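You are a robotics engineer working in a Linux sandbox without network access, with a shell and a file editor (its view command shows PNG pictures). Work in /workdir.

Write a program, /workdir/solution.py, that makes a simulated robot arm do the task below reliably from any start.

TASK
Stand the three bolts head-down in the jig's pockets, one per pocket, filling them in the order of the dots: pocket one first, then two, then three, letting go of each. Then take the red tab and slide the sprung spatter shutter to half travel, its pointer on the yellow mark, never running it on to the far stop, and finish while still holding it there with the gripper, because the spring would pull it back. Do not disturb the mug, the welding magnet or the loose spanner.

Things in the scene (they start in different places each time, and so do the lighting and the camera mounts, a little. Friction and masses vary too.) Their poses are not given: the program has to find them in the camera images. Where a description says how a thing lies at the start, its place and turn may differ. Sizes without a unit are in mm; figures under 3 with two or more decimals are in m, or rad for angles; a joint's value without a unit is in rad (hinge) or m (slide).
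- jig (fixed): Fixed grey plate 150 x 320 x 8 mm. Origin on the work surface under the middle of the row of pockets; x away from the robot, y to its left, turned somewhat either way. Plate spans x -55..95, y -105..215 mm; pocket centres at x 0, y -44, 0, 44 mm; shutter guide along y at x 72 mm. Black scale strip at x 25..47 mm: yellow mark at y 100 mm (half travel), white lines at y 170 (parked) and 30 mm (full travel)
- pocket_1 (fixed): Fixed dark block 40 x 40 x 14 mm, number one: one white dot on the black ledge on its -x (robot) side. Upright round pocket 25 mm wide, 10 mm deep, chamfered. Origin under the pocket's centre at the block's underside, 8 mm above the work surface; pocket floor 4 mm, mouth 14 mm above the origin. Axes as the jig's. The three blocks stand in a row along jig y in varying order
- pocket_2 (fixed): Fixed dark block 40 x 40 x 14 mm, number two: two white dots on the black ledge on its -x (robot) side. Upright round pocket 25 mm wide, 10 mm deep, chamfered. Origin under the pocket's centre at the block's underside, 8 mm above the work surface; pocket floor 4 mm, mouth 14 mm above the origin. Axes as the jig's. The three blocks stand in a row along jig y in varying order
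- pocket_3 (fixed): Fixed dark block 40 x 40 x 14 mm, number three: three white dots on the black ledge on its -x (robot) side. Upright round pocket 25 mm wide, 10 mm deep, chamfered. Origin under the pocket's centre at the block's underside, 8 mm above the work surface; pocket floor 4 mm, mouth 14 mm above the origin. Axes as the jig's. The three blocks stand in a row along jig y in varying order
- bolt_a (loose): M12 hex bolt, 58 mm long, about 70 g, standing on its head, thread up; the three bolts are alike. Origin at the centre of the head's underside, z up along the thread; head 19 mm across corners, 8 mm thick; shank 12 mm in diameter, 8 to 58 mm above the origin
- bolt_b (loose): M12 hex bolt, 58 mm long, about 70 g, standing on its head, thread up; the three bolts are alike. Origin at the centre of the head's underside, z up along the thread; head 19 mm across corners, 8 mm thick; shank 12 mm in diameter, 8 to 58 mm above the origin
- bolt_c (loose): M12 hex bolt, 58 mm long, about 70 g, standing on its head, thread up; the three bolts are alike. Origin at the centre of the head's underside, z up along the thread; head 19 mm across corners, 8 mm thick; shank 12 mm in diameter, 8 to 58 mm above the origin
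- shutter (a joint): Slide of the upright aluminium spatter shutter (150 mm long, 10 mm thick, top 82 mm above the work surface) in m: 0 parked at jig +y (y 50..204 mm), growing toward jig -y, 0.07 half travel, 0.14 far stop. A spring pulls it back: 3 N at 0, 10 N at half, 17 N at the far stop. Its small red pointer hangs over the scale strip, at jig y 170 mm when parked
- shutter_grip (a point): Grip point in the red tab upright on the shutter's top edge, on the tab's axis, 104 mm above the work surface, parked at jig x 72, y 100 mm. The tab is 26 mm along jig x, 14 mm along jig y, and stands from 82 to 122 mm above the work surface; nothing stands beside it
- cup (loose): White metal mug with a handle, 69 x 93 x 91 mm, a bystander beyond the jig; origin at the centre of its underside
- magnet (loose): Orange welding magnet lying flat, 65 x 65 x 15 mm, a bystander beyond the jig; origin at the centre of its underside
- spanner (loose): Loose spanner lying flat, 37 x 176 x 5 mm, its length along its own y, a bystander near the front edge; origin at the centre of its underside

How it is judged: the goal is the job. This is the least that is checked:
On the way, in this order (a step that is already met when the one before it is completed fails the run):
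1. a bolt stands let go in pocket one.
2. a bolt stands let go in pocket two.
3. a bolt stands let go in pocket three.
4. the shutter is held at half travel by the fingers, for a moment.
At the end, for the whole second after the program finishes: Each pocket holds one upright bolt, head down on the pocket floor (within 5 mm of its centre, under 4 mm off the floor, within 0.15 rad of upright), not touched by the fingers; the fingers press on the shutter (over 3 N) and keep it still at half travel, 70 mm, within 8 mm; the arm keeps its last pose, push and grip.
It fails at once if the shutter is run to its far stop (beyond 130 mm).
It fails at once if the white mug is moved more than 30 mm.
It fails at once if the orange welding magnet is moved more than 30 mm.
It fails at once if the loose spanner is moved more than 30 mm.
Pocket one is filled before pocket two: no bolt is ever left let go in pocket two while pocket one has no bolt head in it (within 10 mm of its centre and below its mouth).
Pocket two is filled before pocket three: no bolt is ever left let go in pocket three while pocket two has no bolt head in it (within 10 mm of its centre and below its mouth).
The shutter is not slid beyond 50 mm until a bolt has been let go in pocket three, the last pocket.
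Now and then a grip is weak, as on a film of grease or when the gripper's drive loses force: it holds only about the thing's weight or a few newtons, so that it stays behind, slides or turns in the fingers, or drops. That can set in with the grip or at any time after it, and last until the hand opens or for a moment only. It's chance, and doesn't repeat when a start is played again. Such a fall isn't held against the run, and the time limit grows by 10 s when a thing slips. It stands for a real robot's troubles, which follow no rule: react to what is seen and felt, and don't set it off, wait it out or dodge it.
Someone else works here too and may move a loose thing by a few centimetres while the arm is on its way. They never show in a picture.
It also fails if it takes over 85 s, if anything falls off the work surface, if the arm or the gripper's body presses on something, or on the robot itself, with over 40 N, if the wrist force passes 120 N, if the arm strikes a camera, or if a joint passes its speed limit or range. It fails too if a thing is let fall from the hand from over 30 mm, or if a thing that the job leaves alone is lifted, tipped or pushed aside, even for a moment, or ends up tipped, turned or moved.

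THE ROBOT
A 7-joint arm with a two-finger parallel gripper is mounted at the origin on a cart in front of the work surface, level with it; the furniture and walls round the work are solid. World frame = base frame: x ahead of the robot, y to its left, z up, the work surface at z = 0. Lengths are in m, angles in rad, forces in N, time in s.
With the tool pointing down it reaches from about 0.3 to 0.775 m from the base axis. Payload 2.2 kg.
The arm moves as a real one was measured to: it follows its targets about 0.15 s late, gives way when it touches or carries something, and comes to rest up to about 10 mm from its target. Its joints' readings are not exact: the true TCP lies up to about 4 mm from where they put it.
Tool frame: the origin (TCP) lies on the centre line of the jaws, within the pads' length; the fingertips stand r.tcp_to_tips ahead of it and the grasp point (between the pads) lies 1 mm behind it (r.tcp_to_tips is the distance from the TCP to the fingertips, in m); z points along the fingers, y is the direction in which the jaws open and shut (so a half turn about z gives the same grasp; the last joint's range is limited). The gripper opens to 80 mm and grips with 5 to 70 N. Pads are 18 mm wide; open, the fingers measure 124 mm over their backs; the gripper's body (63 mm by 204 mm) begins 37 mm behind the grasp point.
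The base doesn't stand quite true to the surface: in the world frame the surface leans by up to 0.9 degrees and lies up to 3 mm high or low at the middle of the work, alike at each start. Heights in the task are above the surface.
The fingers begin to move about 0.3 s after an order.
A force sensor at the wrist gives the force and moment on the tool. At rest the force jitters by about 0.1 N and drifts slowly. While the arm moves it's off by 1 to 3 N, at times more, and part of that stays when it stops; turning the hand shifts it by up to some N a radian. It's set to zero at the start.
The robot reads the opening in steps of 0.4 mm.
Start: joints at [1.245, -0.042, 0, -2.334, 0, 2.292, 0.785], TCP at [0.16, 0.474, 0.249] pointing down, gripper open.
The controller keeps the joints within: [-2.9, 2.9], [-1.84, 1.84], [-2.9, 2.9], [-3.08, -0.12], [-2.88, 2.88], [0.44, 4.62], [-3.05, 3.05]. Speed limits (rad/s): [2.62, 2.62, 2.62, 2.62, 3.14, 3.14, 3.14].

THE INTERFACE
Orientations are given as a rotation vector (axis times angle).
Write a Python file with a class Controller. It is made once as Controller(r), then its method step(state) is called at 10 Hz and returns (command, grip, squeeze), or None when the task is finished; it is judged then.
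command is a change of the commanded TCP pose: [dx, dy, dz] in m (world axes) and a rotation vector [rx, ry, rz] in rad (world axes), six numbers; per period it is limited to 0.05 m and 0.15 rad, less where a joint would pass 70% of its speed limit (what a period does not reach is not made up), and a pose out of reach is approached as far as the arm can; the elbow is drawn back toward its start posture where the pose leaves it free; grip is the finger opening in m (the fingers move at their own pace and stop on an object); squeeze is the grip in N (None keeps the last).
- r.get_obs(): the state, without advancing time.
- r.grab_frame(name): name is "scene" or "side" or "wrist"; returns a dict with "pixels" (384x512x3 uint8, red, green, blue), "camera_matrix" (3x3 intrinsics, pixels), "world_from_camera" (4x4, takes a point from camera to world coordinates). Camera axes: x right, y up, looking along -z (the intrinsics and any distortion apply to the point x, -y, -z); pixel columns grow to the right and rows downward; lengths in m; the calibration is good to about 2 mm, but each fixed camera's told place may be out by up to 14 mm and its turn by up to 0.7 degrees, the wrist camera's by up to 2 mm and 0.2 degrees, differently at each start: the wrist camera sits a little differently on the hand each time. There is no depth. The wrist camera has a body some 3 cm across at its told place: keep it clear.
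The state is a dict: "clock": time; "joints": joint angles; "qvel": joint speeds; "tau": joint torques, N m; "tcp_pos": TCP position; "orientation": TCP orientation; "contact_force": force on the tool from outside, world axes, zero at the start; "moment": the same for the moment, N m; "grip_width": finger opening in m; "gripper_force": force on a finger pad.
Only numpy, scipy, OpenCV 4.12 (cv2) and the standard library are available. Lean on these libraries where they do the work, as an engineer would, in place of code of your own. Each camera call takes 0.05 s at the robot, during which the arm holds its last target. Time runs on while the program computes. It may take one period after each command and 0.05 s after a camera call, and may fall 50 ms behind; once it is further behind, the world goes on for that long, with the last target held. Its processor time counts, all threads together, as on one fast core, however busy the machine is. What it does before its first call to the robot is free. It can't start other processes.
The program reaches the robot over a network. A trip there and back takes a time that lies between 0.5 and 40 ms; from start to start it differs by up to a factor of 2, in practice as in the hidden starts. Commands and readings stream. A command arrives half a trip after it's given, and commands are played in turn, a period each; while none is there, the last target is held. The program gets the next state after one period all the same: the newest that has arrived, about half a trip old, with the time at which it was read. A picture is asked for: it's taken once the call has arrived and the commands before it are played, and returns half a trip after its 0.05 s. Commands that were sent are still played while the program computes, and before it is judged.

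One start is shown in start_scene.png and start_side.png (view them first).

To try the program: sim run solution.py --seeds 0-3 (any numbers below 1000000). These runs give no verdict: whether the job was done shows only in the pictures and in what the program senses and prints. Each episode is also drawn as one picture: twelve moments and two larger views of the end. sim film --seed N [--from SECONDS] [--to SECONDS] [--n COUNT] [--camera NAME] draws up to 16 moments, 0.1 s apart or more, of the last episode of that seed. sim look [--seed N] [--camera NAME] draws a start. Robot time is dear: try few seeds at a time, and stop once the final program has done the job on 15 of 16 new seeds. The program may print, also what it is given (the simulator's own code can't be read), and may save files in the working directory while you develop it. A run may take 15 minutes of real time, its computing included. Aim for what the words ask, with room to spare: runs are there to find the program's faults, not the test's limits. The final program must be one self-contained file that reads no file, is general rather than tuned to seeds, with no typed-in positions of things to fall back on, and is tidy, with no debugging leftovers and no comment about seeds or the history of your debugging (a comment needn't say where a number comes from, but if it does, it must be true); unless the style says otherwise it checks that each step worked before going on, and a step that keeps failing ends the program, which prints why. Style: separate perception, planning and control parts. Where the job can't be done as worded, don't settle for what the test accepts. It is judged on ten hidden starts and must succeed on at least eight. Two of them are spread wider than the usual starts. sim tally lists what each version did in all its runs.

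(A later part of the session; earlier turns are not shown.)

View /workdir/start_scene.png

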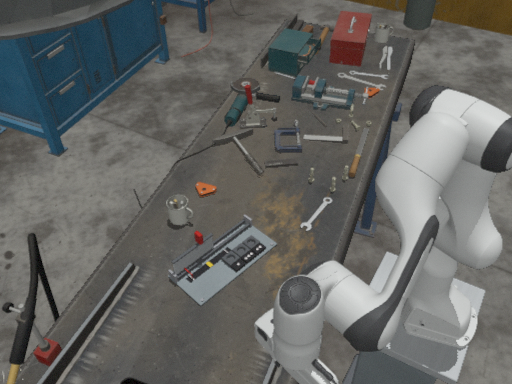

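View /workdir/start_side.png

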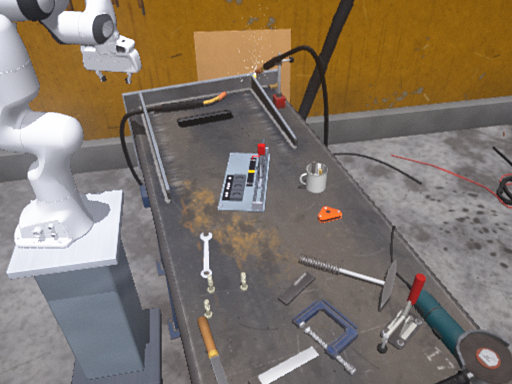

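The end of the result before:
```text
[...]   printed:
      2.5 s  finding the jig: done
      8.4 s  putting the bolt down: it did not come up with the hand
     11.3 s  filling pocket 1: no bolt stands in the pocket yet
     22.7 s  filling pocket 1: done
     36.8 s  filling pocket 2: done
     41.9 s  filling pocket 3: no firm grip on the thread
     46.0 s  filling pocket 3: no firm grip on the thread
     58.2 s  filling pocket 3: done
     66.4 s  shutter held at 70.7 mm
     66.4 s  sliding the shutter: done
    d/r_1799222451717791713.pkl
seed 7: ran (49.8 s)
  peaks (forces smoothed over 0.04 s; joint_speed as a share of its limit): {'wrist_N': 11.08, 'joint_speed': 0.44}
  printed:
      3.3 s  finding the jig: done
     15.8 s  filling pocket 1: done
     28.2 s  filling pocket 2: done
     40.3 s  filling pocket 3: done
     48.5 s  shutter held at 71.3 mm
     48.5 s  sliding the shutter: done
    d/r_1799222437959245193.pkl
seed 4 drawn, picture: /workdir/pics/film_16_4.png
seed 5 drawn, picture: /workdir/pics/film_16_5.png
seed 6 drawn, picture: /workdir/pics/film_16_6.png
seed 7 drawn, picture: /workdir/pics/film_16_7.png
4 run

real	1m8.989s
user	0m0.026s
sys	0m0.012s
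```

```bash
cd /workdir; python3 show.py 1713 6 12 c b.png; python3 show.py 1713 38 51 t c | grep -v ' 0.0$' | cut -c1-170;python3 show.py 1713 7.3 9 t c c.png | cut -c1-170; python3 show.py 2330 11.5 15 t d.png| cut -c1-170
```

View /workdir/a.png

View /workdir/b.png

```text
7 7.8 [ 1.  -0.  38.7] [    1.5    -2.7 -1000. ] 0.86 10.2 25.3
40.86 [ 549.1 -450.8   43.6] [ 1.4 -1.3  0.2] [-4.1 -2.6  8.1] [-0.5 -2.3  1.   2.9  4.6  1.5] [ 0.7 -1.1  0.9] 10.2 45.0
40.96 [ 549.1 -450.8   43.6] [ 1.3 -1.3  0.1] [-4.3 -2.3  6.4] [-0.7 -2.   1.   3.8  5.   0.4] [ 1.3 -1.3 -0.3] 10.2 45.0
41.12 [ 549.1 -450.8   43.6] [ 1.1 -1.2 -0. ] [-4.3 -1.7  3.2] [-1.  -1.7  1.   4.8  5.4 -0.3] [ 0.6 -1.2 -0.3] 11.0 1.5
41.23 [ 549.1 -450.8   43.6] [ 0.9 -1.  -0.2] [-3.5 -0.5  1.9] [-1.2 -1.5  1.   5.6  5.5 -0.7] [ 0.9 -1.6  0.1] 11.0 1.5
41.33 [ 549.1 -450.8   43.6] [ 0.5 -0.7 -0.3] [-1.9  1.3  0.8] [-1.3 -1.3  1.1  6.   5.2 -0.9] [ 0.9 -1.2 -0.4] 11.0 1.5
44.95 [ 548.4 -451.4   43.5] [-0.1 -0.3 -0.7] [1.  1.4 3.3] [ 0.7 -2.6  1.5 -0.2  4.3 -0.3] [ 0.8 -1.1 -0.5] 10.2 45.0
45.05 [ 548.4 -451.4   43.5] [-0.1 -0.3 -0.7] [1.  1.4 3.3] [ 0.7 -2.5  1.7 -0.4  4.  -1. ] [ 1.  -1.7 -0.4] 10.2 45.0
45.21 [ 548.4 -451.4   43.5] [-0.1 -0.3 -0.7] [1.  1.4 2.9] [ 0.7 -2.5  1.8 -0.6  3.7 -1.7] [ 0.9 -1.1 -0.2] 11.0 7.6
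45.31 [ 548.4 -451.4   43.5] [-0.1 -0.3 -0.7] [1.  1.4 1.8] [ 0.7 -2.4  2.  -0.8  3.4 -2.1] [ 0.9 -1.1 -0.1] 11.0 7.5
45.41 [ 548.4 -451.4   43.5] [-0.1 -0.3 -0.7] [ 1.   1.4 -0.1] [ 0.7 -2.3  2.1 -1.   3.1 -2.1] [ 0.9 -1.3 -0.7] 11.0 7.5
49.02 [ 548.3 -451.6   43.6] [ 0.2 -0.2 -0.5] [1.4 0.7 0.5] [ 0.8 -2.5  1.4  4.3  0.5 -5.2] [ 0.8 -1.2 -0.4] 10.2 45.0
49.12 [ 548.3 -451.6   45.3] [ 0.2 -0.2 -2.2] [1.4 0.7 0.5] [ 0.8 -2.5  1.6  4.   0.3 -5.3] [ 0.9 -1.5 -0.2] 10.2 45.0
49.28 [ 548.3 -451.6   50.3] [ 0.2 -0.2 -7.2] [1.4 0.7 0.4] [ 0.7 -2.4  1.7  3.7  0.2 -5.4] [ 0.8 -1.5 -0.2] 10.2 45.0
49.38 [ 548.3 -451.6   57. ] [  0.2  -0.3 -13.3] [1.3 0.6 0.4] [ 0.7 -2.4  1.9  3.4  0.1 -5.5] [ 1.1 -1.  -1.4] 10.2 45.0
49.48 [ 548.3 -451.6   62. ] [  0.6  -0.5 -15.3] [1.2 0.3 0.4] [ 0.6 -2.3  2.1  3.2  0.  -5.6] [ 0.4 -0.9 -0.5] 10.2 45.0
49.58 [ 548.3 -451.6   63.6] [  1.4  -1.  -10.7] [ 0.8 -0.6  0.2] [ 0.3 -2.1  2.3  3.   0.1 -5.6] [ 1.4 -2.  -0.4] 10.2 45.0
49.68 [ 548.3 -451.6   63.6] [ 2.  -1.5 -3. ] [ 0.8 -1.  -0.5] [-0.  -1.8  2.1  2.9  0.3 -5.5] [ 0.6 -2.   0.3] 10.2 45.0
49.78 [ 547.8 -449.9   63.6] [ 2.4 -3.1  2.4] [ 1.6 -0.4 -1.1] [-0.3 -1.6  1.4  2.5  0.4 -5.3] [ 0.2 -1.6  0.3] 10.2 45.0
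49.94 [ 545.6 -443.2   63.6] [ 3.  -8.5  2.8] [ 3.8  2.2 -1.7] [-0.4 -1.6  0.9  1.7 -0.1 -4.9] [ 1.2 -1.9 -0.9] 10.2 45.0
50.04 [ 541.4 -429.6   63.5] [  6.1 -20.8   1. ] [ 6.3  4.8 -3.1] [-0.3 -1.6  0.7  0.4 -1.1 -4.3] [ 1.  -1.7 -0.8] 10.2 45.0
50.14 [ 535.4 -411.    63.4] [ 11.7 -36.4  -1.3] [ 7.7  3.  -4.3] [-0.5 -1.3  1.2 -1.2 -1.3 -3.5] [ 0.7 -2.1 -1. ] 10.2 45.0
50.30 [ 529.  -390.7   63.3] [ 16.7 -43.2  -4.5] [12.4 -0.2 -3.9] [-1.  -0.9  1.7 -2.5 -1.3 -3.1] [ 1.1 -1.2 -1.1] 10.2 45.0
50.40 [ 522.6 -370.4   63.2] [ 21.4 -52.2  -4.5] [13.3 -0.7 -3.2] [-1.4 -0.7  2.  -3.3 -1.3 -2.9] [ 0.6 -1.7 -0.8] 10.2 45.0
50.50 [ 516.1 -350.1   63.1] [ 24.1 -55.   -4.8] [15.3  0.7 -2.2] [-1.8 -0.5  2.2 -4.1 -1.4 -2.8] [ 2.  -1.2 -0.5] 10.2 45.0
50.66 [ 509.7 -329.8   63. ] [ 22.1 -42.7  -4.2] [15.1  4.6  0.6] [-2.2 -0.4  2.4 -4.7 -1.6 -2.8] [ 0.2 -1.1 -1.4] 10.2 45.0
50.76 [ 503.2 -309.5   62.9] [ 22.4 -48.5  -2.5] [13.1  4.7  0.1] [-2.5 -0.4  2.5 -5.2 -1.8 -2.9] [ 0.8 -2.  -0.5] 10.2 45.0
50.86 [ 496.8 -289.2   62.8] [ 21.2 -52.   -2.5] [13.   5.8 -0.8] [-2.6 -0.3  2.6 -5.7 -2.  -2.8] [ 0.4 -3.1 -0.3] 10.2 45.0
39 41.0 [-1.5 -0.2 39.3] [    0.7     4.2 -1000. ] 0.85 11.0 4.5
42 45.1 [ 0.4 -0.1 38.1] [   -0.9    -0.9 -1000. ] 0.85 11.0 10.3
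45 49.2 [ 0.2 -0.1 38.5] [    0.1    -1.3 -1000. ] 0.85 10.2 45.0
46 49.8 [ 0.2 -0.2 38.3] [    2.     -1.3 -1000. ] 0.84 10.2 45.0
47 50.2 [ 0.3 -0.1 38.3] [   -1.7    -1.3 -1000. ] 0.84 10.2 45.0
48 50.6 [ 0.2 -0.1 38.3] [   -0.3    -1.3 -1000. ] 0.85 10.2 45.0
49 50.9 [ 0.2 -0.1 38.4] [   -0.7    -1.3 -1000. ] 0.86 10.2 45.0
7.32 [ 615.4 -186.9   43.3] [0.7 0.4 1.1] [-3.7 -3.9 -4.5] [ 1.1 -3.   0.9 -5.5  5.6 -2.1] [ 0.3 -0.9  0.4] 34.4 0.0
7.42 [ 615.4 -186.9   43.3] [0.1 0.5 0.8] [-1.9 -0.8 -4.2] [ 1.1 -3.1  0.8 -5.1  5.8 -1.2] [ 0.8 -1.   0.4] 24.9 0.0
7.52 [ 615.4 -186.9   43.3] [-0.3  0.2  0.7] [-0.1  0.6 -3.6] [ 1.2 -3.1  0.6 -5.   5.6 -0.4] [ 0.9 -1.7 -0.1] 15.1 0.0
7.62 [ 615.4 -186.9   43.3] [-0.4 -0.1  0.6] [ 1.5  0.9 -2.9] [ 1.3 -3.1  0.5 -5.4  5.4  0.2] [ 0.6 -1.5  0.3] 10.2 45.0
7.72 [ 615.4 -186.9   45. ] [-0.3 -0.1 -1.1] [ 2.7  0.7 -1.7] [ 1.3 -3.   0.3 -6.   5.3  0.4] [ 0.6 -1.3  1.3] 10.2 45.0
7.88 [ 615.4 -186.9   50. ] [-0.3 -0.1 -6.1] [3.3 0.6 0.7] [ 1.4 -3.   0.2 -6.8  5.2  0.3] [ 0.6 -1.2  0.5] 11.0 2.7
7.97 [ 615.4 -186.9   56.7] [ -0.1  -0.2 -12.6] [2.5 0.5 2.3] [ 1.4 -3.   0.3 -7.3  5.  -0.2] [ 0.5 -1.5 -0.2] 11.0 2.5
8.07 [ 615.4 -186.9   61.7] [  0.2  -0.5 -16.1] [0.4 0.7 4. ] [ 1.4 -2.9  0.7 -7.4  4.9 -1. ] [ 0.6 -1.9 -1. ] 11.0 2.5
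8.18 [ 615.4 -186.9   63.3] [  0.9  -0.8 -12.6] [-2.8  1.   2.8] [ 1.2 -2.7  1.2 -6.9  4.7 -1.5] [ 1.  -1.5 -0.2] 11.0 2.5
8.28 [ 615.4 -186.9   63.3] [ 1.9 -1.2 -5.1] [-5.8  1.5  1. ] [ 0.9 -2.5  1.4 -5.8  4.4 -1.7] [ 1.2 -1.  -0.5] 11.0 2.5
8.38 [ 615.4 -186.9   63. ] [ 2.3 -1.3  1.5] [-7.   2.8 -0.3] [ 0.5 -2.3  1.4 -4.4  3.7 -1.6] [ 0.4 -1.6  0.5] 11.0 2.5
8.54 [ 615.4 -186.9   61.8] [ 1.  -0.9  4.5] [-6.5  5.  -0.9] [ 0.3 -2.1  1.4 -3.   2.7 -1.3] [ 1.2 -1.5  0.6] 10.6 2.5
8.64 [ 615.4 -186.9   59.3] [-0.1 -0.6  6. ] [-5.8  7.3 -1. ] [ 0.3 -1.9  1.4 -1.7  1.1 -1.1] [ 0.7 -1.7  0.6] 10.6 2.5
8.74 [ 615.4 -186.9   55.9] [-1.  -0.2  8.4] [-4.   8.6 -1.4] [ 0.5 -1.9  1.4 -0.9 -0.8 -0.8] [ 0.8 -1.1  0.7] 11.0 2.5
8.84 [ 615.4 -186.9   52.2] [-1.5  0.2 10.5] [-1.3  6.7 -2.4] [ 0.8 -1.9  1.4 -0.6 -2.2 -0.3] [ 0.8 -1.7  1. ] 11.0 2.5
8.94 [ 615.4 -186.9   48.5] [-1.6  0.2 10.9] [ 1.6  4.2 -3.9] [ 1.2 -2.   1.4 -0.9 -3.1  0.5] [ 0.5 -2.   0.1] 11.0 2.5
7 7.8 [ 1.  -0.  38.7] [    1.5    -2.7 -1000. ] 0.86 10.2 25.3
11.50 [520.4  98.7  70.7] [-16.6   1.2   2.8] [ -3.6  -5.9 -11.1] [ 2.7 -2.4  0.5 -7.7 -1.9  4.2] [ 1.5  1.6 -1.3] 10.2 45.0
11.60 [521.6  98.4  70.7] [-9.7 -0.4  2.6] [ -4.8  -6.1 -10.2] [ 2.9 -2.   0.1 -7.  -1.   5.8] [ 0.2  1.7 -1.2] 10.2 45.0
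11.70 [521.6  98.4  70.4] [-3.3 -1.6  1.7] [-5.4 -4.5 -8.6] [ 3.  -1.6 -0.1 -6.  -0.2  7.2] [ 0.7  1.8 -1.4] 10.2 45.0
11.80 [521.6  98.4  69.4] [ 0.3 -1.9  0.9] [-5.8 -2.1 -6.6] [ 2.8 -1.2 -0.  -4.9  0.2  8.6] [ 1.   1.3 -0.6] 10.2 45.0
11.90 [521.6  98.4  68. ] [ 1.5 -1.7  0.7] [-5.9 -0.9 -4.4] [ 2.5 -0.8  0.4 -3.6  0.4  9.5] [ 0.1  0.9 -0.6] 10.2 45.0
12.00 [521.6  98.4  67. ] [ 1.4 -1.7  0.7] [-6.1  0.7 -2.3] [ 2.2 -0.4  0.8 -2.3  0.3 10. ] [ 0.5  1.2 -0.4] 10.2 45.0
12.10 [521.6  98.4  66.7] [ 1.  -1.8  0.2] [-6.4  2.2 -0.2] [ 2.  -0.1  1.2 -0.9 -0.2 10. ] [ 0.1  1.4 -0.6] 10.2 45.0
12.20 [521.6  98.4  66.7] [ 0.6 -1.7 -0.5] [-6.5  3.5  1.6] [ 1.8  0.3  1.5  0.5 -1.   9.7] [ 0.3  1.7 -0.6] 10.2 45.0
12.30 [521.6  98.4  66.7] [ 0.4 -1.3 -0.9] [-6.3  4.2  3.2] [ 1.7  0.6  1.7  1.9 -1.9  9. ] [-0.1  1.3 -0.9] 10.2 45.0
12.40 [521.6  98.4  66.5] [ 0.3 -0.7 -0.6] [-5.9  4.1  4.5] [ 1.7  0.7  1.7  3.2 -2.7  7.9] [ 0.4  1.2 -0.5] 10.2 45.0
12.55 [521.6  98.4  65.7] [ 0.4 -0.3  0.2] [-5.4  3.3  5.2] [ 1.6  0.8  1.7  4.4 -3.5  6.8] [ 0.5  1.6 -0.7] 10.2 45.0
12.65 [521.6  98.4  64.1] [ 0.5 -0.2  1.9] [-5.4  2.9  5.3] [ 1.5  0.8  1.7  5.6 -4.1  5.6] [ 0.5  1.8 -0.5] 10.2 45.0
12.75 [521.6  98.4  61.9] [ 0.5 -0.2  4. ] [-5.3  2.6  5.3] [ 1.4  0.9  1.7  6.7 -4.7  4.4] [-0.1  1.6 -0.2] 10.2 45.0
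12.85 [521.6  98.4  59.4] [ 0.5 -0.2  5.6] [-4.7  2.3  4.6] [ 1.3  0.9  1.7  7.7 -5.2  3.4] [ 0.1  1.6 -0.3] 10.2 45.0
12.95 [521.6  98.4  57. ] [ 0.4 -0.1  6.2] [-3.7  2.   3.5] [ 1.2  0.9  1.7  8.5 -5.6  2.7] [ 0.   1.3 -0.5] 10.2 45.0
13.05 [521.6  98.4  54.6] [ 0.1 -0.1  6. ] [-2.5  1.6  2.2] [ 1.2  1.   1.7  9.  -5.9  2.2] [0.  1.6 0.1] 10.2 45.0
13.15 [521.6  98.4  52.3] [-0.1 -0.1  5.5] [-1.4  0.9  1. ] [ 1.2  1.   1.7  9.3 -6.1  2. ] [ 0.2  1.3 -1. ] 10.2 45.0
13.25 [521.6  98.4  50.7] [-0.3 -0.   4.6] [-0.5  0.3 -0.2] [ 1.2  1.   1.7  9.4 -6.2  2.1] [ 0.2  2.  -0.6] 10.2 45.0
13.35 [521.6  98.4  49.9] [-0.6 -0.   3.1] [ 0.1 -0.2 -0.9] [ 1.4  1.   1.7  9.4 -6.2  2.3] [-0.6  1.8 -0.2] 10.2 45.0
13.45 [521.6  98.4  49.7] [-0.   0.1  3.2] [ 0.9 -2.8 -1.2] [ 1.4  1.   1.7  9.2 -5.6  2.5] [-0.2  1.   2.3] 10.2 45.0
13.55 [521.6  98.4  49.7] [-0.   0.1  3.2] [ 0.9 -2.9 -1.3] [ 1.4  0.9  1.7  9.  -4.9  2.8] [-0.5  1.1  2.6] 10.2 45.0
13.65 [521.6  98.4  49.7] [-0.   0.1  3.2] [ 0.9 -2.9 -1. ] [ 1.4  0.9  1.7  8.8 -4.3  3. ] [-0.3  1.2  2.6] 10.2 45.0
13.75 [521.6  98.4  51.9] [-0.   0.1  1. ] [ 0.9 -2.9 -0.5] [ 1.4  0.9  1.   8.6 -3.6  3.1] [-0.3  1.1  2.5] 10.2 45.0
13.85 [521.6  98.4  51.9] [-0.   0.1  1. ] [ 1.  -2.9  0. ] [ 1.4  0.9  0.3  8.4 -3.   3.1] [-0.3  1.4  2.5] 10.2 45.0
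13.95 [521.6  98.4  51.9] [0.1 0.1 1.1] [ 1.  -3.1  0.4] [ 1.4  0.8 -0.1  8.2 -2.3  3. ] [0.  1.8 0.6] 10.2 45.0
14.05 [521.6  98.4  51.9] [0.1 0.1 1.1] [ 1.  -3.1  0.6] [ 1.4  0.8 -0.4  8.  -1.6  2.9] [0.1 1.5 0.5] 10.2 45.0
14.15 [521.6  98.4  51.9] [0.1 0.1 1.1] [ 1.  -3.1  0.6] [ 1.3  0.8 -0.6  7.7 -1.   2.8] [0.  1.5 0.6] 10.2 45.0
14.25 [521.6  98.4  51.9] [0.  0.1 1. ] [ 1.  -2.9  0.5] [ 1.3  0.7 -0.8  7.5 -0.3  2.7] [0.4 1.6 0. ] 16.3 0.0
14.35 [521.6  98.4  51.9] [-0.1  0.1  1. ] [ 0.9 -2.2  0.4] [ 1.4  0.7 -1.   7.3  0.2  2.6] [0.3 1.6 0.1] 21.9 0.0
14.45 [521.6  98.4  51.9] [-0.3  0.1  0.9] [ 0.8 -1.5  0.3] [ 1.4  0.7 -1.3  7.1  0.5  2.5] [0.2 1.3 0.1] 23.1 0.0
14.55 [521.6  98.4  53.7] [-0.4  0.  -1. ] [ 0.7 -0.8  0.2] [ 1.5  0.7 -1.4  7.   0.7  2.5] [0.3 1.8 0.2] 23.1 0.0
14.65 [521.6  98.4  60.2] [-0.6  0.  -7.9] [ 0.6 -0.1  0.1] [ 1.7  0.7 -1.5  6.9  0.7  2.5] [-0.   1.6 -0.1] 23.1 0.0
14.75 [521.6  98.4  71.4] [ -0.4   0.  -18.9] [ 0.8 -0.5 -0.1] [ 1.7  0.7 -1.4  6.7  0.8  2.5] [ 0.4  1.4 -0.1] 23.1 0.0
14.85 [521.6  98.4  84.4] [  0.1   0.1 -30.1] [ 1.2 -1.1 -0.6] [ 1.7  0.7 -0.9  6.5  1.   2.6] [ 0.2  0.7 -0.7] 23.1 0.0
14.95 [521.6  98.4  95.6] [  1.3   0.2 -34.6] [ 1.4 -2.2 -0.5] [ 1.5  0.6 -0.2  6.3  1.3  2.7] [-0.4  1.7 -0.7] 23.1 0.0
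17 12.4 [-0.1 -0.4 40.9] [    1.1    -3.9 -1000. ] 0.88 10.2 45.0
```

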